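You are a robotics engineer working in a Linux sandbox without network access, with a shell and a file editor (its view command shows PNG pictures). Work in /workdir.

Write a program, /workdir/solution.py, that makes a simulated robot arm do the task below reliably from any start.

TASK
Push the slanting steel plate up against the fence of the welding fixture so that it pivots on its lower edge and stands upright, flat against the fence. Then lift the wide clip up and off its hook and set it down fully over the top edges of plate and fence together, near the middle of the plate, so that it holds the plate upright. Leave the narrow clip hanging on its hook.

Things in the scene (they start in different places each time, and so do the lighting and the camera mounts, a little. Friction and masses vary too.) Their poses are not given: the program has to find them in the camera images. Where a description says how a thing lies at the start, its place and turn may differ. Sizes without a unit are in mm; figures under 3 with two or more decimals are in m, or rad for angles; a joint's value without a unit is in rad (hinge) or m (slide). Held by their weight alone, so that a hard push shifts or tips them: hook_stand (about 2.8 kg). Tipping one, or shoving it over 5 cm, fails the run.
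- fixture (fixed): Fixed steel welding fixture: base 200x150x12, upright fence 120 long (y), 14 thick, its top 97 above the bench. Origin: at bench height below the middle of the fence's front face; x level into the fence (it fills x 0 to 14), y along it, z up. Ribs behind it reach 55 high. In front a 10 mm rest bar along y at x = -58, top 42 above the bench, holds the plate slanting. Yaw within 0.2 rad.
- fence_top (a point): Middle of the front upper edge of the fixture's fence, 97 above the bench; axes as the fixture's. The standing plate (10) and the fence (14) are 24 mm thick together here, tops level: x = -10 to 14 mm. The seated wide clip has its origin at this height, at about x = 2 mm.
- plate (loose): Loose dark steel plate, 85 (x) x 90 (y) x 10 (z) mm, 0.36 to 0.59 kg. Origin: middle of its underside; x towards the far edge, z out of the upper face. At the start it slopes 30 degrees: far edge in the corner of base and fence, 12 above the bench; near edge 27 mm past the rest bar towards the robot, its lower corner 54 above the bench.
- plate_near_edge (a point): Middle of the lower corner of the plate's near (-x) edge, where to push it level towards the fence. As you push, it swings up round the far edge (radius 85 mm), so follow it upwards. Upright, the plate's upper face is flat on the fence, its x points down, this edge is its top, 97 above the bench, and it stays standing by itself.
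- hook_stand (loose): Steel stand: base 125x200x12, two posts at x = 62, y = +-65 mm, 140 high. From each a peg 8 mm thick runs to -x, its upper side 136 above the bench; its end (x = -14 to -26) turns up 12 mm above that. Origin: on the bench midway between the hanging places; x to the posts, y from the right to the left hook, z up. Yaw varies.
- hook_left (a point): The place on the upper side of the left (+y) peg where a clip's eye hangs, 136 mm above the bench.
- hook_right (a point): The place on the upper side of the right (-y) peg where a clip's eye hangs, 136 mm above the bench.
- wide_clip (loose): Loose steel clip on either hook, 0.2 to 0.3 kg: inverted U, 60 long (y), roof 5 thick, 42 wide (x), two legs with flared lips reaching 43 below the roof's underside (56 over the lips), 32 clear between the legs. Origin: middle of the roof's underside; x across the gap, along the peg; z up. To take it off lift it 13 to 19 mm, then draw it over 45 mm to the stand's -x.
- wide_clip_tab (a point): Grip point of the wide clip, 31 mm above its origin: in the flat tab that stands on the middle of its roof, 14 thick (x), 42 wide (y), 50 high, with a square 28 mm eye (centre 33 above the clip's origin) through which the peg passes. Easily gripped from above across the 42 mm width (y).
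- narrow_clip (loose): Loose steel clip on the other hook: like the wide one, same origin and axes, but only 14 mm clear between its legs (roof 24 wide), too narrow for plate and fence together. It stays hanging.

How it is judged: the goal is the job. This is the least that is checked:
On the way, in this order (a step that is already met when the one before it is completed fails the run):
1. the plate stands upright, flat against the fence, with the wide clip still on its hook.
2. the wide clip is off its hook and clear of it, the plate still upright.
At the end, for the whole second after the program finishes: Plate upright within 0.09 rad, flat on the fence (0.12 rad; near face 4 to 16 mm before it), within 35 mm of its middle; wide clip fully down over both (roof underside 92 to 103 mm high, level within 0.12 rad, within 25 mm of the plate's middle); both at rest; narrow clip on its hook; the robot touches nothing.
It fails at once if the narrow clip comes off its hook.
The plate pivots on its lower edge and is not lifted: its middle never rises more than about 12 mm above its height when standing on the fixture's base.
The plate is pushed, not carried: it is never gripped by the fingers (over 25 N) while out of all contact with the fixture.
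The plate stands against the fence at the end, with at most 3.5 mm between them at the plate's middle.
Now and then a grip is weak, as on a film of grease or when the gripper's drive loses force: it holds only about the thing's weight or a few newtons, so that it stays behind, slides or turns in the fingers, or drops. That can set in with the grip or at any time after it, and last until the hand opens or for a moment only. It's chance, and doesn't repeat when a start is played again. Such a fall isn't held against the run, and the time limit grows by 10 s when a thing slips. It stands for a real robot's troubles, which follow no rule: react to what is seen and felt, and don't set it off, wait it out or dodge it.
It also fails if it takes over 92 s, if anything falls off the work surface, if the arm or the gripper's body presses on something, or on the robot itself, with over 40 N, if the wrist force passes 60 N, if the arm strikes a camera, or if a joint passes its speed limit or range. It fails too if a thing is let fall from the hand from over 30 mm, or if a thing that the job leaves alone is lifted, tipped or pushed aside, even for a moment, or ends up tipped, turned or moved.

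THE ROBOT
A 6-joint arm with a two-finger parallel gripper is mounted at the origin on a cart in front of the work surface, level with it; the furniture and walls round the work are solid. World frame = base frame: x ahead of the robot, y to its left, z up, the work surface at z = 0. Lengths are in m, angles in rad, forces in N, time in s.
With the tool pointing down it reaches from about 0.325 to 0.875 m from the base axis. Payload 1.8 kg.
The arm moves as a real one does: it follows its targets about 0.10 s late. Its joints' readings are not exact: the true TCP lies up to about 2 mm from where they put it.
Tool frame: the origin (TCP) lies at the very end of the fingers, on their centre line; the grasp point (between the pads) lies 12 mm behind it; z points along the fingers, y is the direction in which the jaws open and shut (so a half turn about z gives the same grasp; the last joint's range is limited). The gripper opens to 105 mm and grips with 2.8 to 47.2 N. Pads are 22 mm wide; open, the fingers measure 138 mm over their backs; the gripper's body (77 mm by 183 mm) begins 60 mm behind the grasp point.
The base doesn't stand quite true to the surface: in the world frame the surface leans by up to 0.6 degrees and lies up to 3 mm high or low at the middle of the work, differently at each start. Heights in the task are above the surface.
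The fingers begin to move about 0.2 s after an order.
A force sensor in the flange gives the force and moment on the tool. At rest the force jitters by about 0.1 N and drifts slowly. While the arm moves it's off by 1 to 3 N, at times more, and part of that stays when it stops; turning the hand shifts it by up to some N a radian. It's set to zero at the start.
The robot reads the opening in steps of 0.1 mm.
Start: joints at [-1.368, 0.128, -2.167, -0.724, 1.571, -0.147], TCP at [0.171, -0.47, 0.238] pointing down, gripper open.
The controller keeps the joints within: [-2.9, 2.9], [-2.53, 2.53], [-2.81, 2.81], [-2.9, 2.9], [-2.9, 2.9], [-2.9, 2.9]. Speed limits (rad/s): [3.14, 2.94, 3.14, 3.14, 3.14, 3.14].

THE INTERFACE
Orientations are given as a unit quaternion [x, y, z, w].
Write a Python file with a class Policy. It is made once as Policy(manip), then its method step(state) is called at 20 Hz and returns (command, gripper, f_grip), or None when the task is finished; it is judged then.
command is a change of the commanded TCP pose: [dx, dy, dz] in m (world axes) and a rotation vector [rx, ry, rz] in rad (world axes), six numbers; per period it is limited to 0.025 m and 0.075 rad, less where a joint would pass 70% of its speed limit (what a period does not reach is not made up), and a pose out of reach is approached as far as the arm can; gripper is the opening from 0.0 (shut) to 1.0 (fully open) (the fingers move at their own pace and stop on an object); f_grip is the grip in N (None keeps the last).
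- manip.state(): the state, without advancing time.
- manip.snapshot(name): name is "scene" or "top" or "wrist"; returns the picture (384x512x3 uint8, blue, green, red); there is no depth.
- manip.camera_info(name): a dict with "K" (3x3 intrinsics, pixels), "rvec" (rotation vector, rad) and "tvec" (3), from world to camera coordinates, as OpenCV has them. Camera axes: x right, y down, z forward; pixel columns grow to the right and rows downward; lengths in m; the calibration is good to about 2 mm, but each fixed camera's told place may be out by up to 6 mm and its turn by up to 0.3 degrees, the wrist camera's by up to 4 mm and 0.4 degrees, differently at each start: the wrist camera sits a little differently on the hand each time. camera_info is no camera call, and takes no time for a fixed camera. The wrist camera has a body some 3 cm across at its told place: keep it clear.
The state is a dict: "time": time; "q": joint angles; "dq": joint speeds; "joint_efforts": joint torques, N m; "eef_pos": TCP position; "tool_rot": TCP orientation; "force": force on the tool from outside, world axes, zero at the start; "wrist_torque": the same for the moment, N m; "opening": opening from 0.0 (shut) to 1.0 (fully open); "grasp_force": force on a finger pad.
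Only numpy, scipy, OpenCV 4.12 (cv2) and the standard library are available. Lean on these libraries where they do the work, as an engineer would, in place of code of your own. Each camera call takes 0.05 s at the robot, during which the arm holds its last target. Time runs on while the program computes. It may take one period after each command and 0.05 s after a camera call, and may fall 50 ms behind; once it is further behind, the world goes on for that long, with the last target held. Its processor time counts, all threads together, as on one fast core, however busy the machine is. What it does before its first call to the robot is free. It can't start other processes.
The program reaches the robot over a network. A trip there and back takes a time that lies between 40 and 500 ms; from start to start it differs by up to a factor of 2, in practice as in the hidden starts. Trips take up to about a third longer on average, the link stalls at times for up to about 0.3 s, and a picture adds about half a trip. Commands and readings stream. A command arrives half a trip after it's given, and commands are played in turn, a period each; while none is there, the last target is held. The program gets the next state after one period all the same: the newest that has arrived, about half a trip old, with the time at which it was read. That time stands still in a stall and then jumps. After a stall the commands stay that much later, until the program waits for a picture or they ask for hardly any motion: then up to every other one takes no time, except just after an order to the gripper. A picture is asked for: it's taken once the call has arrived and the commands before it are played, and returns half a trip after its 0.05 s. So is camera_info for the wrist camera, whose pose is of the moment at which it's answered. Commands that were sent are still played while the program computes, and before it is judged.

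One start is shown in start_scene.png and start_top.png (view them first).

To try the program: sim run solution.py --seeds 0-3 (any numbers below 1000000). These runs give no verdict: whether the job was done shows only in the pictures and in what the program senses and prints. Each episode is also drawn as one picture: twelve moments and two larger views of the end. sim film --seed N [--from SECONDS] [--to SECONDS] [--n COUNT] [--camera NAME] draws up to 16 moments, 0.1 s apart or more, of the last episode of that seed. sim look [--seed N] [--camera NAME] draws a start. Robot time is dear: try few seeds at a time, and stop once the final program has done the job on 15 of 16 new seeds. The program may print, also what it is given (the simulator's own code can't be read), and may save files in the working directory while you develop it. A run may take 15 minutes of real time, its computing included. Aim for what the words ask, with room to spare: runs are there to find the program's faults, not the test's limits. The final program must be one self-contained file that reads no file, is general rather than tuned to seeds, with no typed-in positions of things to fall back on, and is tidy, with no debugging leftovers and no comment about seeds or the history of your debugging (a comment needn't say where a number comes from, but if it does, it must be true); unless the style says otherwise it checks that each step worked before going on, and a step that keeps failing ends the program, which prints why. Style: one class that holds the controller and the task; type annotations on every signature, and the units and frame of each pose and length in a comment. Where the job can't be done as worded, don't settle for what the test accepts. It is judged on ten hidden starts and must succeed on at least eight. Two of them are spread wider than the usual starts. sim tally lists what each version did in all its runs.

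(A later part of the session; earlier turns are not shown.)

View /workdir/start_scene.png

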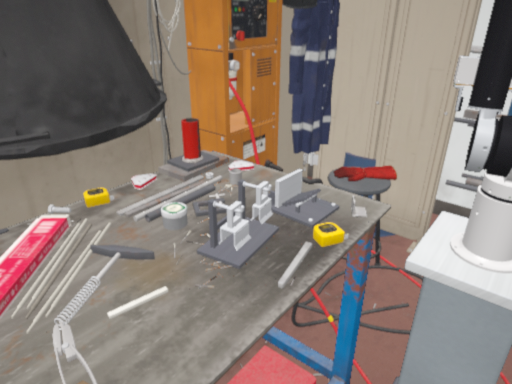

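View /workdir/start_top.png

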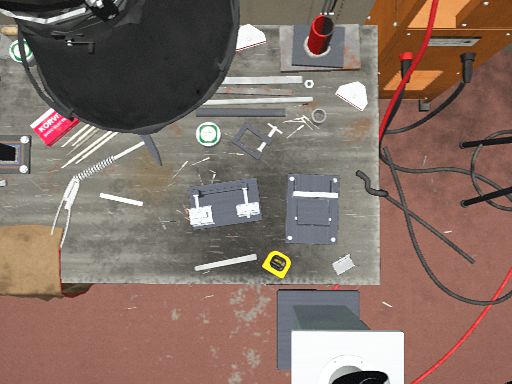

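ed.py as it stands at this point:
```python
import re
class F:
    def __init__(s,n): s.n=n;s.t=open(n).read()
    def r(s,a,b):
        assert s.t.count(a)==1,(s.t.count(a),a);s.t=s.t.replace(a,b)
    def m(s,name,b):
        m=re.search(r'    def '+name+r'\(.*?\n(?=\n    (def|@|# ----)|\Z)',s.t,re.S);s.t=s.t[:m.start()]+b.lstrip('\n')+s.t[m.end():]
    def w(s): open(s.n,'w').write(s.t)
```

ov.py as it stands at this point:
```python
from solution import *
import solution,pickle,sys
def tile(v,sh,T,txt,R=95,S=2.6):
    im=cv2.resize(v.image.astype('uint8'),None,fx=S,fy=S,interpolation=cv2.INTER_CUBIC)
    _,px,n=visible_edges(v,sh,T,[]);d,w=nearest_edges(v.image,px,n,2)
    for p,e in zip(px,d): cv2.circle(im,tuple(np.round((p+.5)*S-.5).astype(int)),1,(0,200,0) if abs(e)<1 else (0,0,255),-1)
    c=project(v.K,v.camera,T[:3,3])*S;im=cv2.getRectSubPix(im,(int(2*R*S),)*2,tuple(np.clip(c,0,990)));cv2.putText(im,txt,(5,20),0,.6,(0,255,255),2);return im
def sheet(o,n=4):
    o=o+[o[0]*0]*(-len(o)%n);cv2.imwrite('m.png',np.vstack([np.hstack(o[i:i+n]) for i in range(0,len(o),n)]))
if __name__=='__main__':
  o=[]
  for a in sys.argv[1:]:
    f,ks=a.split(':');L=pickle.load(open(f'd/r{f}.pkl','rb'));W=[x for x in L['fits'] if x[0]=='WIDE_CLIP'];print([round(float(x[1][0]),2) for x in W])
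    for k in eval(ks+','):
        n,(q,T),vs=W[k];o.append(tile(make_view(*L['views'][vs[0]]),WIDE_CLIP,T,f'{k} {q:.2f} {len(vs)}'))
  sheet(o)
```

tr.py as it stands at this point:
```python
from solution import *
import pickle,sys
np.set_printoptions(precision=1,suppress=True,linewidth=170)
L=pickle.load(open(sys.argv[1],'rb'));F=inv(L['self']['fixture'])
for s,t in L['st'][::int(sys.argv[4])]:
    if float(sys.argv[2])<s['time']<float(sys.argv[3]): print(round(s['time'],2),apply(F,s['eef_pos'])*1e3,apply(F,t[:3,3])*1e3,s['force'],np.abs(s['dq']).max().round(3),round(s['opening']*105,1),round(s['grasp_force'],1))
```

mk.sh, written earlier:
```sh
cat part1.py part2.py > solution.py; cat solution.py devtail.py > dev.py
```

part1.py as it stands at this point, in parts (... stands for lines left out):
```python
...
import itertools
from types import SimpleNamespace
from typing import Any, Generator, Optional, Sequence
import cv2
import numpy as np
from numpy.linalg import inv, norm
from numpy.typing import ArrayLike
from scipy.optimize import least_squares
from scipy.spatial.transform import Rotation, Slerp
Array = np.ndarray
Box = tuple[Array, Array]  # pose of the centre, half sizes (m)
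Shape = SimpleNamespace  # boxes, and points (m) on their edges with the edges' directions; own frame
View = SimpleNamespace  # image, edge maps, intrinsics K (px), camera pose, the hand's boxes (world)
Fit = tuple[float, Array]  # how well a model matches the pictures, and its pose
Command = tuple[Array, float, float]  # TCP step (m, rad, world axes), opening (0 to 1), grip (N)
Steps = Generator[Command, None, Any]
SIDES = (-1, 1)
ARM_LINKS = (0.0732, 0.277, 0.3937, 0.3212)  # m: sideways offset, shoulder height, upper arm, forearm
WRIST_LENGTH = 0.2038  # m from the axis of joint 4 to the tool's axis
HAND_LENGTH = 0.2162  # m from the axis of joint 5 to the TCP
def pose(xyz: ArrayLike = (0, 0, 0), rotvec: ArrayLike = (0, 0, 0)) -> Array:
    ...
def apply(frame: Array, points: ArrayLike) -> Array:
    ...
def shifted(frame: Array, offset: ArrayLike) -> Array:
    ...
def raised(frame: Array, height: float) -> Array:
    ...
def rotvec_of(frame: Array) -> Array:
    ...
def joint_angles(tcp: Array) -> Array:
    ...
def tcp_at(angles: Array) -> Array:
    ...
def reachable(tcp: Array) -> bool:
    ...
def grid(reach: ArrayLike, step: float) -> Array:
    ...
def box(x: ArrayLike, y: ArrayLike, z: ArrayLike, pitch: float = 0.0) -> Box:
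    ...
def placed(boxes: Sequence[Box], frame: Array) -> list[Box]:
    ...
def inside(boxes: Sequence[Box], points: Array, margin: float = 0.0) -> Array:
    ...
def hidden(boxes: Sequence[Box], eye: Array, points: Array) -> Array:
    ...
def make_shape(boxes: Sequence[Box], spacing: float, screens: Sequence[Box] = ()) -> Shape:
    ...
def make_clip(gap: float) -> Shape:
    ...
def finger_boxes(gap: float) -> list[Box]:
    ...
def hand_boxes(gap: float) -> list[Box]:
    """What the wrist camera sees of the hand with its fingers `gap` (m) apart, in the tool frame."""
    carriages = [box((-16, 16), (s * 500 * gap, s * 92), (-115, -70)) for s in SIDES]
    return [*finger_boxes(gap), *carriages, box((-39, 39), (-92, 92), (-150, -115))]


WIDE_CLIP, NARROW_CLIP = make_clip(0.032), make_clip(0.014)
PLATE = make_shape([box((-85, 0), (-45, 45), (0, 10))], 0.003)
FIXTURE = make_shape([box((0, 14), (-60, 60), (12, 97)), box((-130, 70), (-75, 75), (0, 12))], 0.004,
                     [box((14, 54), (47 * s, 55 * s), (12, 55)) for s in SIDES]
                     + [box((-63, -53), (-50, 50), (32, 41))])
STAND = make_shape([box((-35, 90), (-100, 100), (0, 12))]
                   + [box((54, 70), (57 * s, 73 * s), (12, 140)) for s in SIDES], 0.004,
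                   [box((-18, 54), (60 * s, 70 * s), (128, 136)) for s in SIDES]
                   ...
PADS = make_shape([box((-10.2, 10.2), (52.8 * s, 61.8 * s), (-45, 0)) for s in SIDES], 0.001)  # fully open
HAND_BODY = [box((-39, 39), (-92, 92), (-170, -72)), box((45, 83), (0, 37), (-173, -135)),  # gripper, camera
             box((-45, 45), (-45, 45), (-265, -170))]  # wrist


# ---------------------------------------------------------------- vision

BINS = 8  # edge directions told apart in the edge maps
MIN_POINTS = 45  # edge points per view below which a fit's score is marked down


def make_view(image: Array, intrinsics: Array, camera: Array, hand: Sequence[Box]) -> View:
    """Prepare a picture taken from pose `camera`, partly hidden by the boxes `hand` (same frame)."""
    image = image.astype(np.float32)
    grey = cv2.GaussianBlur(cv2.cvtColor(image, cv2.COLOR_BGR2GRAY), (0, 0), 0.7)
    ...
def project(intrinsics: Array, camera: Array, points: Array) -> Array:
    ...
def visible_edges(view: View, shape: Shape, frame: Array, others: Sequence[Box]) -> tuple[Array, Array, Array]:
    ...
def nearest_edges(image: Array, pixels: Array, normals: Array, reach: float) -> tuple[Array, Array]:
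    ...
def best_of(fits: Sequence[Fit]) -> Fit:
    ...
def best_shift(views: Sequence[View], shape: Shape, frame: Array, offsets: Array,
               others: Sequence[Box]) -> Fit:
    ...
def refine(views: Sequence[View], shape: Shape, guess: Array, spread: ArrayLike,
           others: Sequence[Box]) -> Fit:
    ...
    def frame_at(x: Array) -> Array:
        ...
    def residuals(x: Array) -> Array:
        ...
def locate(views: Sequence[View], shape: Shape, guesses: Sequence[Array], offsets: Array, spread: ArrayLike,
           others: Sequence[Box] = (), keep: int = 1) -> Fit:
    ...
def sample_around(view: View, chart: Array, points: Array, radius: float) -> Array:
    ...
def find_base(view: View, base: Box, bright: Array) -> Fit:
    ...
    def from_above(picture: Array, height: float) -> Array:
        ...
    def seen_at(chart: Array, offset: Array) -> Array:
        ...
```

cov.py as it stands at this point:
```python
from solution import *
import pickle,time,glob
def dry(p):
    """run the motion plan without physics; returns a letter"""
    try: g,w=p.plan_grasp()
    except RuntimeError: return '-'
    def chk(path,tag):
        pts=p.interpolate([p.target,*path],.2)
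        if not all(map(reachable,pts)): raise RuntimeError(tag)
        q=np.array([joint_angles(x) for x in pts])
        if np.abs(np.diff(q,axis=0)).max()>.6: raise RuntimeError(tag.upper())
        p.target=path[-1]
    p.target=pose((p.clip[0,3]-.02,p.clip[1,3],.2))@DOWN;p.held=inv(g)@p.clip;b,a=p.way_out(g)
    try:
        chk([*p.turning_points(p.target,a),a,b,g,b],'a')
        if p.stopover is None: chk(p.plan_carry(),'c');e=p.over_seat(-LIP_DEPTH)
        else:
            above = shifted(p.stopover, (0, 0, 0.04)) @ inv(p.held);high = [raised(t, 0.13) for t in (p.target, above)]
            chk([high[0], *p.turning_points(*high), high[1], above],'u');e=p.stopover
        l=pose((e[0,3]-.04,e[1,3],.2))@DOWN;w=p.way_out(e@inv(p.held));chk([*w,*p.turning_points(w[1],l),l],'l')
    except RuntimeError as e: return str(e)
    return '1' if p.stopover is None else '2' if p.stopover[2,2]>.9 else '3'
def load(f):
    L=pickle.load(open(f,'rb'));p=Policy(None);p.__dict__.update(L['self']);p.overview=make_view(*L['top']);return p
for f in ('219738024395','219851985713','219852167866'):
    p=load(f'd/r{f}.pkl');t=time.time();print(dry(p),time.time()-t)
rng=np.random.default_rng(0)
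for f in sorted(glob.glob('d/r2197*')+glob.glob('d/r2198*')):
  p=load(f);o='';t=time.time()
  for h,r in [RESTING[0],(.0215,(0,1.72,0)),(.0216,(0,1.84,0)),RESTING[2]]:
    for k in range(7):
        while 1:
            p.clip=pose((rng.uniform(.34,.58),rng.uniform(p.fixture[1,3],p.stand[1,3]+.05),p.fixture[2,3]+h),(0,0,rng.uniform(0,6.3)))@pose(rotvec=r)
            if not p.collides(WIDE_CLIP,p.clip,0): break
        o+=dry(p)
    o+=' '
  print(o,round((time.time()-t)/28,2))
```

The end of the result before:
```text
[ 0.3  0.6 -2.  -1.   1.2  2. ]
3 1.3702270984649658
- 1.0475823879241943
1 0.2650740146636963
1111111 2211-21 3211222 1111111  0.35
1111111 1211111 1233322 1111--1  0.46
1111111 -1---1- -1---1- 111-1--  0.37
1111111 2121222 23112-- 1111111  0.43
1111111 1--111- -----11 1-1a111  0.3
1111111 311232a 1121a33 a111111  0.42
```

```bash
cd /workdir; python3 - <<'E'
from ed import F
f=F('part1.py')
f.r("def grid(",'''def highest(tcp: Array, height: float) -> Array:
    """TCP pose `tcp` lifted as near to `height` (m, world z) as the arm reaches."""
    return next(filter(reachable, (raised(tcp, z) for z in np.arange(height, tcp[2, 3], -0.01))), tcp)


def grid(''');f.w()
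f=F('part2.py')
f.r('''        starts = [raised(self.target, goal[2, 3] - less) for less in (0, 0.02, 0.04, 0.06)]
        start = next(filter(reachable, starts), starts[0])
''','''        start = highest(self.target, goal[2, 3])
''')
f.r("raised(tcp, 0.13) for","highest(tcp, TRAVEL_HEIGHT + 0.02) for")
f.r("high[1], above], 0.15,","high[1], above], CARRY_SPEED,")
f.r('''            if lifted and self.measure_slip() < (0.002 if hooked else 0.005):
''','''            if (lifted and self.measure_slip() < (0.002 if hooked else 0.005)
                    and self.state["grasp_force"] > 0.7 * FIRM_GRIP):
''')
f.r("the clip did not come up with the fingers; putting it back","the grip is weak; putting the clip back")
f.w()
f=F('droptail.py');f.r("s.seat_yaw)","s.seat_yaw,s.stopover is not None and fmt(s.stopover))");f.w()
E
sh mk.sh; sim run drop.py --seeds 10,16,18,19
```

```text
seed 10: ran (51.65 s, 2.55 s of it while the program computed)
  peaks (forces smoothed over 0.04 s; joint_speed as a share of its limit): {'wrist_N': 14.84, 'joint_speed': 0.44}
  printed:
    /workdir/d/r220448307449.pkl
    grasp 0.042 z [   0.3   -0.1 -100. ] [ 0.7  0.8 -1.7 -0.9  1.6  1. ] 0.0 False
    FORCED 26.7167 [518.5 395.5 226.7]
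    At 27.7 s: the clip fell on the way to the fence
    28.6-32.2 found [610.9 254.5  40.9] up [  0.3   0.4 100. ] z [  0.4   0.3 100. ] [0.34, 0.08, 0.95, 0.95]
    grasp 0.042 z [  -0.4   -0.3 -100. ] [ 0.3  0.8 -1.8 -1.   1.6  0.5] 3.141592653589793 False
    48.0-50.2 found [635.8  32.8  92.9] up [ -0.   -0.4 100. ] z [ -0.1  -0.4 100. ] [0.91, 0.96, 0.96, 0.91]
    Done: the plate stands against the fence with the wide clip over both
    END clip [ 5.3 -8.8 97. ] [ -12.8   -5.4 3138.1] plate [-7.9 -8.3 12.3] [  -0.3 1556.7   -0.9]
seed 16: ran (49.1 s, 2.47 s of it while the program computed)
  peaks (forces smoothed over 0.04 s; joint_speed as a share of its limit): {'wrist_N': 9.61, 'joint_speed': 0.43}
  printed:
    /workdir/d/r220448315914.pkl
    grasp 0.042 z [   0.3   -0.4 -100. ] [ 0.3  0.6 -2.1 -1.1  1.6  0.7] 0.0 False
    FORCED 24.8333 [407.7 219.5 132. ]
    At 25.6 s: the clip fell on the way to the fence
    26.4-29.3 found [453.4 184.4  42.3] up [  1.   -0.2 100. ] z [ -1.   -0.2 100. ] [0.49, 0.24, 0.93, 0.93]
    grasp 0.042 z [-12.7  -5.9 -99. ] [ 0.2  0.6 -2.3 -1.1  1.5 -0.2] 0.0 False
    Stopped at 47.3 s: the plate is not seen on the fixture
    END clip [  5.  -12.5  95.5] [-7.8 -8.1  2.6] plate [ -9.9 -11.5  11.9] [  -0.8 1571.7    0.8]
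seed 18: ran (33.17 s, 1.19 s of it while the program computed)
  peaks (forces smoothed over 0.04 s; joint_speed as a share of its limit): {'wrist_N': 21.89, 'joint_speed': 0.42}
  printed:
    /workdir/d/r220448325250.pkl
    grasp 0.042 z [   2.3    0.2 -100. ] [ 0.6  0.7 -1.9 -1.   1.6  0.4] 0.0 False
    FORCED 27.9833 [464.7 188.  183.4]
       29.1 slip 11.3 held [-14.7  -0.9 -24.7] [-20.5 425.7   3.6] 1.9 0.0
    At 29.2 s: the clip slipped out above the fence
    30.1-31.7 found [533.7 112.7  93.4] up [  1.5   0.5 100. ] z [ -1.5  -0.2 100. ] [0.94, 0.58, 0.9, 0.6]
    Done: the plate stands against the fence with the wide clip over both
    END clip [ 6.2 -1.  95.8] [  3.7 -13.5  -0.7] plate [-9.5  0.9 12. ] [  -0.4 1569.2    0.6]
seed 19: ran (54.88 s, 2.55 s of it while the program computed)
  peaks (forces smoothed over 0.04 s; joint_speed as a share of its limit): {'wrist_N': 21.56, 'joint_speed': 0.41}
  printed:
    /workdir/d/r220448383440.pkl
    grasp 0.042 z [   1.3   -0.4 -100. ] [ 0.6  0.8 -1.7 -0.9  1.6  0.9] 0.0 False
       22.0 slip 2.0 held [ -2.5   0.3 -15.7] [11.2 20.4  4.1] 41.6 44.9
    FORCED 27.6833 [397.3 287.5 177.9]
    At 28.6 s: the clip fell on the way to the fence
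    29.4-33.1 found [416.9 276.5  42.3] up [  0.8  -1.5 100. ] z [ -1.   -1.4 100. ] [0.28, 0.23, 0.83, 0.86]
    grasp 0.014 z [   1.     1.4 -100. ] [ 0.4  0.7 -2.3 -1.4  1.6 -0. ] 3.141592653589793 False
       38.8 slip 3.6 held [ -0.7   0.6 -18.5] [  19.3   -1.1 1554.3] 12.9 45.0
    50.6-53.4 found [615.1  92.8  93.1] up [ -1.8  -0.7 100. ] z [ -1.9  -0.4 100. ] [0.73, 0.79, 0.86, 0.92]
    Done: the plate stands against the fence with the wide clip over both
    END clip [ 5.7  6.  96.4] [   23.2     7.5 -3128.8] plate [-7.4  5.5 12.3] [  -0.1 1545.2   -0.9]
seed 10 drawn, picture: /workdir/pics/film_27_10.png
seed 16 drawn, picture: /workdir/pics/film_27_16.png
seed 18 drawn, picture: /workdir/pics/film_27_18.png
seed 19 drawn, picture: /workdir/pics/film_27_19.png
4 run
```

```bash
cd /workdir; export OPENBLAS_NUM_THREADS=1; python3 - <<'E'
from ed import F
f=F('part2.py')
f.r('''            views = yield from self.look_at(below, [(0.03, 0.55)])
''','''            at_fence = norm(self.fixture[:2, 3] - (x, y)) < 0.08
            views = yield from self.look_at(below, [(0.03, 0.55)])
            if at_fence:
                self.align_on_fixture(views[0])
''')
f.r("if norm(self.fixture[:2, 3] - (x, y)) < 0.08:","if at_fence:")
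f.r('''            self.fit_plate(views, 0.012)''','''            self.align_on_fixture(views[0])
            self.fit_plate(views, 0.012)''')
f.r('''    def fit_plate(''','''    def align_on_fixture(self, view: View) -> None:
        """Take the arm's error out of a view's camera pose by where it shows the fixture."""
        match, seen = locate([view], FIXTURE, [self.fixture], grid((0.005, 0.005, 0), 0.001),
                             [0.002] * 3 + [0.002] * 3, placed(PLATE.boxes, self.plate_at(np.pi / 2, self.plate_y())))
        if match > MIN_MATCH:
            view.camera = self.fixture @ inv(seen) @ view.camera

    def fit_plate(''')
f.r("[0.002] * 3 + [0.002] * 3","[0.002] * 6")
f.r("        if match < MIN_MATCH:\n            return np.inf","        if match < MIN_MATCH or self.clip_lost():\n            return np.inf")
f.w()
E
sh mk.sh; cat > re2.py <<'E'
from ov import *
np.set_printoptions(precision=1,suppress=True,linewidth=170)
o=[];_l=locate
def loc(*a,**k):
    r=_l(*a,**k);print(round(r[0],2),end=' ');return r
solution.locate=loc
for f in '220448307449 220448315914 220448325250 220448383440 219738177259 219852250721 219080658341 219033849563'.split():
    L=pickle.load(open(f'd/r{f}.pkl','rb'));p=Policy(None);p.__dict__.update(L['self']);v=make_view(*L['views'][-1]);c=v.camera
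    p.align_on_fixture(v);m,p.clip=p.fit_on_fence([v])
    try:p.fit_plate([v],.006,placed(WIDE_CLIP.boxes,p.clip))
    except RuntimeError: print('FAIL')
    print((v.camera-c)[:3,3]*1e3,(inv(p.fixture)@p.clip)[:3,3]*1e3,(inv(p.fixture)@p.plate)[:3,3]*1e3,p.plate_slope())
    v.hand=v.hand+placed(WIDE_CLIP.boxes,p.clip)+placed(FIXTURE.boxes,p.fixture);o.append(tile(v,PLATE,p.plate,f))
sheet(o)
E
python3 re2.py
```

View /workdir/m.png

```text
0.84 0.96 0.92 [-0.8  0.2  0. ] [ 4.5 -8.8 96.8] [-8.8 -8.2 12.4] 1.5571862541319004
0.8 0.83 0.64 [-0.2 -0.2 -0.2] [  5.5 -12.7  94.2] [ -9.5 -11.6  12. ] 1.5713613827166462
0.95 0.9 0.6 [-0.6  0.3  0.7] [ 5.7 -0.7 96.4] [-9.8  1.2 12.1] 1.5683832212094646
0.81 0.86 0.9 [-0.5  0.4  0.2] [ 5.1  6.3 96.7] [-7.9  5.7 12.1] 1.5452395191234491
0.83 0.91 0.98 [-0.9  0.1 -0.3] [ 4.1 10.3 98.1] [-10.   10.6  12. ] 1.5733634647694523
0.84 0.85 0.58 [-0.3  0.3 -0.9] [ 4.9 -3.6 96.1] [-8.6 -2.4 11.8] 1.5606355423309861
0.82 0.91 0.64 [-0.6 -0.1 -0.1] [ 4.5  0.9 96. ] [-9.5  2.  12.3] 1.568250097420555
0.78 0.87 0.94 [-0.5  0.3 -0.7] [ 5.4 10.8 95.5] [-8.2 11.4 12. ] 1.5522471242440208
```

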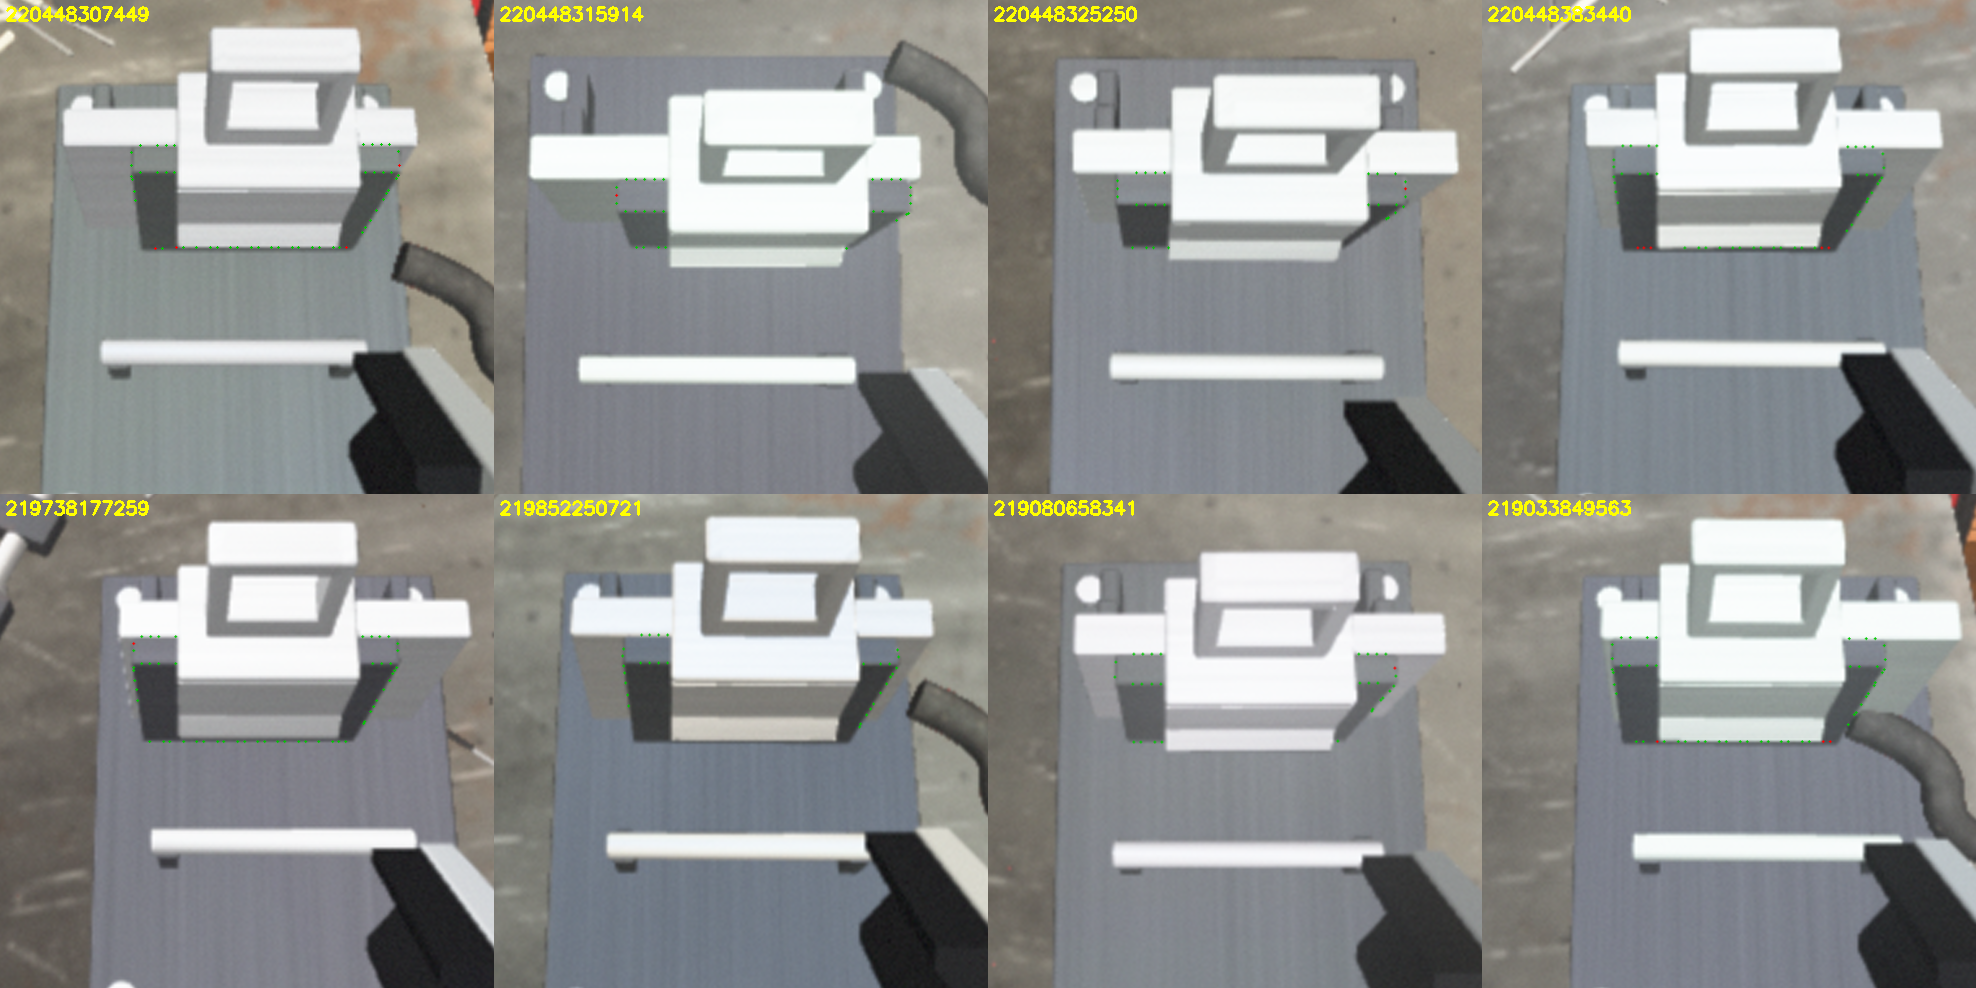

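```bash
cd /workdir; sed -i 's/MIN_POINTS = 45/MIN_POINTS = 38/; s/(0, 10))\], 0.003)/(0, 10))], 0.002)/' part1.py; sh mk.sh; cat drop.py - > tip.py <<'E'

_R=Policy
class Policy(_R):
    n=-100;once=True
    def carry_clip(s):
        if not s.once: return (yield from super().carry_clip())
        s.once=False;rng=np.random.default_rng(int(s.stand[1,3]*1e3));k=rng.integers(4)
        rv=[(0,.95,0),(1.,0,0),(-1.,0,0),(0,.95,0)][k];sp=min(s.bare_spots(),key=lambda p:abs(p[0]-.45)+abs(p[1]-(s.stand[1,3]+s.fixture[1,3])/2))
        g=pose(sp+(0,0,.125),(0,0,rng.uniform(-1,1)*(rv[1]>0)))@pose(rotvec=rv)@DOWN
        yield from s.move([raised(s.target,.23),raised(g,.23),g],.3,20)
        s.gap=.06
        for _ in range(8): yield s.command(s.target)
        return f'TIPPED {rv}'
E
sim run tip.py --seeds 20-25
```

```text
seed 20: stopped at 24.71 s: the program stopped with an error, or used up its computing time (24.71 s, 0.92 s of it while the program computed)
  peaks (forces smoothed over 0.04 s; joint_speed as a share of its limit): {'wrist_N': 3.6, 'joint_speed': 0.38}
  printed:
    Traceback (most recent call last):
      File "/workdir/tip.py", line 1024, in step
        r=super().step(st)
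      File "/workdir/tip.py", line 1002, in step
        try: r=super().step(st)
               ~~~~~~~~~~~~^^^^
      File "/workdir/tip.py", line 411, in step
        return next(self.steps, None)
      File "/workdir/tip.py", line 430, in run
        trouble = (yield from self.carry_clip()) or (yield from self.seat_clip())
                   ^^^^^^^^^^^^^^^^^^^^^^^^^^^^
      File "/workdir/tip.py", line 1041, in carry_clip
        rv=[(0,.95,0),(1.,0,0),(-1.,0,0),(0,.95,0)][k];sp=min(s.bare_spots(),key=lambda p:abs(p[0]-.45)+abs(p[1]-(s.stand[1,3]+s.fixture[1,3])/2))
                                                          ~~~^^^^^^^^^^^^^^^^^^^^^^^^^^^^^^^^^^^^^^^^^^^^^^^^^^^^^^^^^^^^^^^^^^^^^^^^^^^^^^^^^^^^^
    ValueError: min() iterable argument is empty
    /workdir/d/r220552579666.pkl
    grasp 0.042 z [   0.6    0.8 -100. ] [ 0.4  0.6 -2.  -1.1  1.6  0.3] 0.0 False
seed 21: stopped at 26.72 s: the program stopped with an error, or used up its computing time (26.72 s, 0.99 s of it while the program computed)
  peaks (forces smoothed over 0.04 s; joint_speed as a share of its limit): {'wrist_N': 16.48, 'joint_speed': 0.33}
  printed:
    Traceback (most recent call last):
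      File "/workdir/tip.py", line 1024, in step
        r=super().step(st)
      File "/workdir/tip.py", line 1002, in step
        try: r=super().step(st)
               ~~~~~~~~~~~~^^^^
      File "/workdir/tip.py", line 411, in step
        return next(self.steps, None)
      File "/workdir/tip.py", line 430, in run
        trouble = (yield from self.carry_clip()) or (yield from self.seat_clip())
                   ^^^^^^^^^^^^^^^^^^^^^^^^^^^^
      File "/workdir/tip.py", line 1041, in carry_clip
        rv=[(0,.95,0),(1.,0,0),(-1.,0,0),(0,.95,0)][k];sp=min(s.bare_spots(),key=lambda p:abs(p[0]-.45)+abs(p[1]-(s.stand[1,3]+s.fixture[1,3])/2))
                                                          ~~~^^^^^^^^^^^^^^^^^^^^^^^^^^^^^^^^^^^^^^^^^^^^^^^^^^^^^^^^^^^^^^^^^^^^^^^^^^^^^^^^^^^^^
    ValueError: min() iterable argument is empty
    /workdir/d/r220552566458.pkl
    grasp 0.042 z [  -0.2   -0.9 -100. ] [ 0.5  0.6 -2.1 -1.1  1.6  0.7] 0.0 False
seed 22: ran (35.81 s, 2.47 s of it while the program computed)
  peaks (forces smoothed over 0.04 s; joint_speed as a share of its limit): {'wrist_N': 16.87, 'joint_speed': 0.46}
  printed:
    /workdir/d/r220552559194.pkl
    grasp 0.042 z [   1.    -0.4 -100. ] [ 0.6  0.7 -1.8 -0.9  1.6  0.4] 0.0 False
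    At 27.5 s: TIPPED (0, 0.95, 0)
    28.4-32.9 found [493.6 213.9  17.5] up [-96.5   0.2 -26.3] z [ 96.3  -6.2 -26.3] [0.47, 0.14, 0.88, 0.96]
    Stopped at 32.6 s: the wide clip lies where the hand cannot grip it and turn it upright
    END clip [-127.8  200.4   20.6] [ 121.5 1827.2  -85.1] plate [-9.8 13.  12. ] [   1.4 1569.1   -0.6]
seed 23: ran (84.54 s, 4.08 s of it while the program computed)
  peaks (forces smoothed over 0.04 s; joint_speed as a share of its limit): {'wrist_N': 12.01, 'joint_speed': 0.47}
  printed:
    /workdir/d/r220552477546.pkl
    grasp 0.042 z [   0.2   -0.5 -100. ] [ 0.6  0.7 -1.9 -1.   1.6  0.6] 0.0 False
    At 28.8 s: TIPPED (0, 0.95, 0)
    29.8-34.5 found [471.5 266.5  22.1] up [-96.5   0.3 -26.4] z [ 42.6 -86.6 -26.4] [0.05, 0.26, 0.78, 0.91]
    grasp 0.042 z [-26.   53.5 -80.4] [ 0.1  0.8 -2.1 -1.1  2.2  1.1] 0.0 [429.9 230.3  42.3] [   0.     0.  -785.4]
       41.8 slip 2.8 held [-31.1   0.8  -8.5] [  22.1 1223.5   -0.6] 41.6 44.9
       49.0 slip 2.9 held [-30.8   0.   -6.1] [   3.7 1207.9   -7.2] 41.6 44.9
    54.0-58.0 found [429.8 230.5  45.4] up [  0.4   0.5 100. ] z [  0.6   0.1 100. ] [0.0, 0.2, 0.78, 0.79]
    grasp 0.042 z [  -0.6   -0.1 -100. ] [ 0.3  0.6 -2.4 -1.4  1.6  1.1] 3.141592653589793 False
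       63.9 slip 2.5 held [ -1.1  -0.1 -17.4] [  -15.1     0.5 -3139.9] 41.8 9.1
       65.3 slip 17.8 held [ -1.1   0.  -35.1] [  12.3   -2.2 3141. ] 41.8 9.1
    At 65.3 s: the grip is weak; putting the clip back
       69.3 slip 3.5 held [ -1.4  -0.  -18.3] [  -11.1     0.5 -3140. ] 41.6 45.0
    80.7-83.0 found [620.6 105.4  96.9] up [ -1.1   0.7 100. ] z [ -1.    0.8 100. ] [0.87, 0.75, 0.87, 0.79]
    Done: the plate stands against the fence with the wide clip over both
    END clip [ 4.6  7.6 96.6] [ -17.8    3.7 3139.2] plate [-9.6  8.5 11.9] [  -0.6 1569.     0.9]
seed 24: ran (87.6 s, 4.51 s of it while the program computed)
  peaks (forces smoothed over 0.04 s; joint_speed as a share of its limit): {'wrist_N': 21.84, 'joint_speed': 0.51}
  printed:
    /workdir/d/r220583593078.pkl
    grasp 0.042 z [   1.5    0.5 -100. ] [ 0.4  0.6 -2.2 -1.2  1.6  0.7] 0.0 False
    At 26.9 s: TIPPED (1.0, 0, 0)
    27.8-31.3 found [424.2 214.5  40. ] up [  0.    0.8 100. ] z [  0.1  -0.8 100. ] [0.43, 0.21, 0.86, 0.85]
    grasp 0.042 z [-29.4  -2.7 -95.5] [ 0.3  0.5 -2.2 -0.9  1.6  0.2] 0.0 False
    At 36.0 s: the fingers met something on the way to the clip
    37.6-41.0 found [424.4 214.4  41. ] up [  1.5   1.1 100. ] z [ -1.4  -1.3 100. ] [0.38, 0.22, 0.79, 0.8]
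    grasp 0.042 z [-28.   -2.3 -96. ] [ 0.3  0.5 -2.2 -0.9  1.6  0.2] 0.0 False
       47.8 slip 7.6 held [  3.6  -0.1 -20.1] [  -2.2 -263.3  -13.5] 41.6 44.9
    At 48.9 s: the grip is weak; putting the clip back
       54.3 slip 7.3 held [  3.8  -0.  -19.8] [   0.7 -262.3  -11.1] 41.6 45.0
    At 55.5 s: the grip is weak; putting the clip back
    At 56.4 s: the clip cannot be lifted with this grip
    58.0-61.4 found [420.3 213.4  40.9] up [  1.3   1.1 100. ] z [ -1.1  -1.2 100. ] [0.38, 0.15, 0.78, 0.8]
    grasp 0.042 z [-28.3  -2.4 -95.9] [ 0.3  0.5 -2.2 -0.9  1.6  0.2] 0.0 False
       68.1 slip 7.7 held [  3.7  -0.1 -20.1] [  -2.9 -265.2  -14.2] 41.6 44.9
    At 69.3 s: the grip is weak; putting the clip back
       73.5 slip 6.0 held [  5.7   0.1 -19.3] [   3.8 -270.6   -5.1] 41.6 45.0
    83.6-86.1 found [579.   53.   93.6] up [  1.7   1.1 100. ] z [ -1.7  -1.1 100. ] [0.76, 0.78, 0.87, 0.84]
    Done: the plate stands against the fence with the wide clip over both
    END clip [ 5.4  2.  97.1] [  6.7 -13.8  10.2] plate [-9.6  2.3 12. ] [   0.5 1565.8    0.3]
seed 25: ran (35.45 s, 2.55 s of it while the program computed)
  peaks (forces smoothed over 0.04 s; joint_speed as a share of its limit): {'wrist_N': 17.86, 'joint_speed': 0.51}
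  printed:
    /workdir/d/r220586587698.pkl
    grasp 0.042 z [   0.3   -0.  -100. ] [ 0.6  0.7 -1.9 -1.   1.6  0.2] 0.0 False
    At 27.2 s: TIPPED (0, 0.95, 0)
    28.1-32.5 found [431.  197.4  34.1] up [-86.2   0.1 -50.8] z [ 85.  -14.3 -50.8] [0.0, 0.28, 0.58, 0.79]
    Stopped at 32.2 s: the wide clip lies where the hand cannot grip it and turn it upright
    END clip [-179.7   93.5   36.3] [ 124.1 2095.4  -67.2] plate [-10.2  -7.4  12.2] [   0.7 1574.7    0.9]
seed 20 drawn, picture: /workdir/pics/film_33_20.png
seed 21 drawn, picture: /workdir/pics/film_33_21.png
seed 22 drawn, picture: /workdir/pics/film_33_22.png
seed 23 drawn, picture: /workdir/pics/film_33_23.png
seed 24 drawn, picture: /workdir/pics/film_33_24.png
seed 25 drawn, picture: /workdir/pics/film_33_25.png
6 run
```

```bash
cd /workdir; export OPENBLAS_NUM_THREADS=1; wc -l solution.py; python3 tr.py d/r220583593078.pkl 34.5 36.2 2;echo; python3 tr.py d/r220583593078.pkl 45.5 49.6 2; python3 ov.py 220583593078:10,15,16,17,-6,-5,-4,-3
cat > why.py <<'E'
exec(open('cov.py').read().split("for f in ('2197")[0])
import collections
for f in ('220552559194','220586587698'):
    p=load(f'd/r{f}.pkl');print(p.stand[:2,3],p.fixture[:2,3],p.clip[:3,3],[s[:2].round(2) for s in p.bare_spots()])
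    for h,yaw,w in GRIPS:
      hand = make_shape(HAND_BODY + finger_boxes(w + SPARE_GAP), 0.008)
      for flip in (0,np.pi):
        o=''
        for lean in np.linspace(-1.95,1.95,27):
            t=p.clip@pose((0, 0, h), (0, 0, yaw + flip)) @ pose(rotvec=(0, lean, 0))@ DOWN @ pose((0, 0, .004));S=[t,*p.way_out(t)]
            o+='.' if t[2,2]>-.05 else 'r' if not all(map(reachable,S)) else 'c' if any(p.collides(hand,s,.002) for s in S) else 'b' if not all(p.hand_fits(hand,s) for s in S) else 'Y'
        print(w,o)
E
python3 why.py
```

View /workdir/m.png

```text
974 solution.py
34.53 [-140.3  162.9  102.5] [-143.5  163.9   92.5] [ 2.  -2.6  0.7] 0.143 60.0 0.0
34.62 [-141.6  163.2   98.9] [-144.7  163.8   88.6] [ 1.3 -3.   0.5] 0.145 60.0 0.0
34.73 [-142.9  163.4   94.9] [-145.9  163.7   84.8] [ 2.1 -2.6  0.5] 0.146 60.0 0.0
34.81 [-143.8  163.4   92.2] [-147.1  163.6   81. ] [ 1.3 -2.3  0.9] 0.146 60.0 0.0
34.92 [-145.1  163.2   87.8] [-148.3  163.5   77.2] [ 1.6 -2.2  0.4] 0.146 60.0 0.0
35.01 [-146.1  163.1   84.6] [-149.4  163.3   73.4] [ 1.8 -2.4  0.7] 0.148 60.0 0.0
35.12 [-147.5  162.9   80.1] [-150.6  163.2   69.6] [ 2.1 -2.1  0.1] 0.148 60.0 0.0
35.23 [-148.8  162.8   76. ] [-151.8  163.1   65.7] [ 1.7 -2.3  0.3] 0.146 60.0 0.0
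35.33 [-149.9  162.8   72.5] [-153.   163.    61.9] [ 1.6 -2.7  0.6] 0.149 60.0 0.0
35.42 [-151.1  162.6   68.7] [-153.8  162.9   59.4] [ 1.7 -2.9  0.3] 0.149 60.0 0.0
35.53 [-149.6  163.8   66.4] [-153.3  162.9   60.6] [ 5.7 -2.6 12.9] 0.189 60.0 0.0
35.62 [-148.   164.7   65.2] [-151.3  163.    66.2] [ 6.3 -3.2 21.8] 0.132 60.0 0.0
35.72 [-147.3  165.2   64.6] [-150.8  163.    67.4] [12.4  3.3 17.4] 0.03 60.0 0.0
35.83 [-147.9  164.9   64.5] [-150.8  163.    67.4] [10.8  0.9 11.8] 0.114 60.0 0.0
35.93 [-150.2  164.2   65.2] [-150.8  163.    67.4] [ 4.7 -2.1  7.3] 0.061 60.0 0.0
36.02 [-150.5  164.1   65.6] [-150.8  163.    67.4] [ 3.9 -3.2  6.9] 0.004 60.0 0.0
36.13 [-150.5  164.    65.6] [-150.8  163.    67.4] [ 5.7 -3.2  6.1] 0.002 60.0 0.0

45.56 [-148.4  164.5   64.1] [-153.9  162.8   59.9] [ 9.5  0.6 11.3] 0.006 60.0 0.0
45.68 [-148.6  164.5   64. ] [-153.9  162.8   59.9] [10.5 -1.7 11. ] 0.008 60.0 0.0
45.77 [-148.7  164.4   64. ] [-153.9  162.8   59.9] [ 9.3 -1.4 12.8] 0.002 60.0 0.0
45.87 [-148.8  164.4   64. ] [-153.9  162.8   59.9] [ 9.1 -2.5 12.7] 0.002 60.0 0.0
45.98 [-148.8  164.4   63.9] [-153.9  162.8   59.9] [ 9.1 -3.1 12.4] 0.001 60.0 0.0
46.08 [-148.8  164.4   63.9] [-153.9  162.8   59.9] [ 8.7 -3.1 12.3] 0.002 60.0 0.0
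46.17 [-148.8  164.4   63.9] [-153.9  162.8   59.9] [ 8.7 -3.1 11.6] 0.002 60.0 0.0
46.28 [-148.8  164.4   63.9] [-153.9  162.8   59.9] [ 8.6 -2.7 11.7] 0.003 60.0 0.0
46.38 [-148.8  164.4   63.9] [-153.9  162.8   59.9] [ 8.4 -3.  11.3] 0.002 60.0 0.0
46.48 [-148.8  164.4   63.9] [-153.9  162.8   59.9] [ 8.4 -3.1 11.2] 0.001 60.0 0.0
46.57 [-148.8  164.4   63.9] [-153.9  162.8   59.9] [ 8.5 -2.8 11.2] 0.002 60.0 0.0
46.67 [-148.8  164.3   63.9] [-153.9  162.8   59.9] [ 8.7 -3.1 11.3] 0.002 60.0 0.0
46.78 [-148.8  164.3   63.9] [-153.9  162.8   59.9] [ 8.7 -3.  10.8] 0.003 60.0 0.0
46.87 [-148.8  164.3   63.9] [-153.9  162.8   59.9] [ 8.6 -3.2 10.8] 0.002 60.0 0.0
46.97 [-148.8  164.3   63.9] [-153.9  162.8   59.9] [ 8.6 -2.9 10.9] 0.003 60.0 0.0
47.08 [-148.8  164.3   63.9] [-153.9  162.8   59.9] [ 8.9 -3.2 11. ] 0.002 59.3 0.0
47.17 [-148.8  164.3   63.9] [-153.9  162.8   59.9] [ 8.5 -3.1 10.7] 0.001 46.8 0.0
47.27 [-149.   164.4   63.9] [-153.9  162.8   59.9] [ 7.  -6.6 16.5] 0.006 41.7 17.9
47.37 [-149.   164.4   63.9] [-153.9  162.8   59.9] [ 9.8 -1.4 13.3] 0.003 41.8 17.9
47.48 [-149.   164.4   63.9] [-153.9  162.8   59.9] [10.   0.  12.3] 0.001 41.8 17.9
47.97 [-149.1  164.4   63.8] [-153.9  162.8   61.9] [ 5.7 -1.2 15.2] 0.017 41.6 44.9
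48.06 [-149.   164.4   63.8] [-153.9  162.8   65.9] [ 8.7 -1.4 12.5] 0.006 41.6 44.9
48.16 [-149.   164.4   63.8] [-153.9  162.8   69.9] [ 8.8 -1.2 12. ] 0.002 41.6 44.9
48.26 [-150.2  164.    63.9] [-153.9  162.9   73.9] [  4.8 -12.4  17.4] 0.159 41.6 44.9
48.37 [-153.4  163.    65.6] [-153.5  163.    73.6] [ 1.  -1.6 -0.7] 0.206 41.6 44.9
48.45 [-155.3  162.1   68.4] [-152.2  163.3   66.8] [ 1.7 -2.4 -2.7] 0.164 41.6 44.9
48.56 [-154.9  162.1   73.3] [-151.7  163.5   64.7] [ 2.2 -2.2 -1.2] 0.053 41.6 44.9
48.67 [-153.1  162.6   73. ] [-151.7  163.5   64.7] [ 1.2 -2.1 -2. ] 0.281 41.6 44.9
48.77 [-151.2  163.2   68.7] [-151.7  163.5   64.7] [ 1.7 -2.5 -3. ] 0.135 41.6 44.9
48.87 [-151.6  163.    65.8] [-151.7  163.5   64.7] [ 2.5 -2.8 -1.1] 0.044 41.6 44.9
48.97 [-151.3  163.1   65.8] [-151.8  163.4   64.4] [ 1.8 -2.6 -1.8] 0.002 41.6 44.9
49.07 [-151.5  163.1   65.7] [-152.4  163.3   63.3] [ 2.2 -2.8  0.1] 0.015 41.6 44.9
49.16 [-151.6  163.1   65.7] [-153.   163.1   62. ] [ 2.  -2.6  0. ] 0.004 41.6 44.9
49.23 [-151.5  163.1   65.7] [-153.6  162.9   60.6] [ 2.6 -2.4 -0.6] 0.012 41.6 44.9
49.23 [-151.5  163.1   65.7] [-153.9  162.8   59.9] [ 2.6 -2.4 -0.6] 0.012 41.6 44.9
49.23 [-151.5  163.1   65.7] [-153.9  162.8   59.9] [ 2.6 -2.4 -0.6] 0.012 41.6 44.9
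49.55 [-150.2  163.7   64.5] [-153.9  162.8   59.9] [9.9 0.  7.8] 0.002 41.6 44.9
[0.89, 0.52, 0.79, 0.78, 0.71, 0.43, 0.21, 0.86, 0.85, 0.73, 0.38, 0.22, 0.79, 0.8, 0.73, 0.79, 0.74, 0.38, 0.15, 0.78, 0.8, 0.78, 0.81, 0.75, 0.81, 0.76, 0.87]
[0.51776714 0.37486501] [0.63379426 0.0220126 ] [0.49356712 0.21393579 0.01750585] [array([0.44, 0.07]), array([0.54, 0.2 ]), array([0.44, 0.24]), array([0.48, 0.2 ])]
0.042 cccccccbcrr................
0.042 ................rrrrrrrrrcc
0.014 rr.......................cc
0.014 cc.......................rr
0.042 rr.......................cb
0.042 bc.......................rr
0.06 cccccccccrr................
0.06 ................rrrrrrrrccc
[0.49485103 0.34014614] [0.6055142 0.0948171] [0.43095563 0.19738781 0.03411588] [array([0.42, 0.25]), array([0.42, 0.19])]
0.042 cccccccccr.................
0.042 .................rrrrrrrccc
0.014 rr.......................cc
0.014 cc.......................rr
0.042 rr.......................cb
0.042 bc.......................rr
0.06 cccccccccc.................
0.06 .................rrrrrrrccc
```

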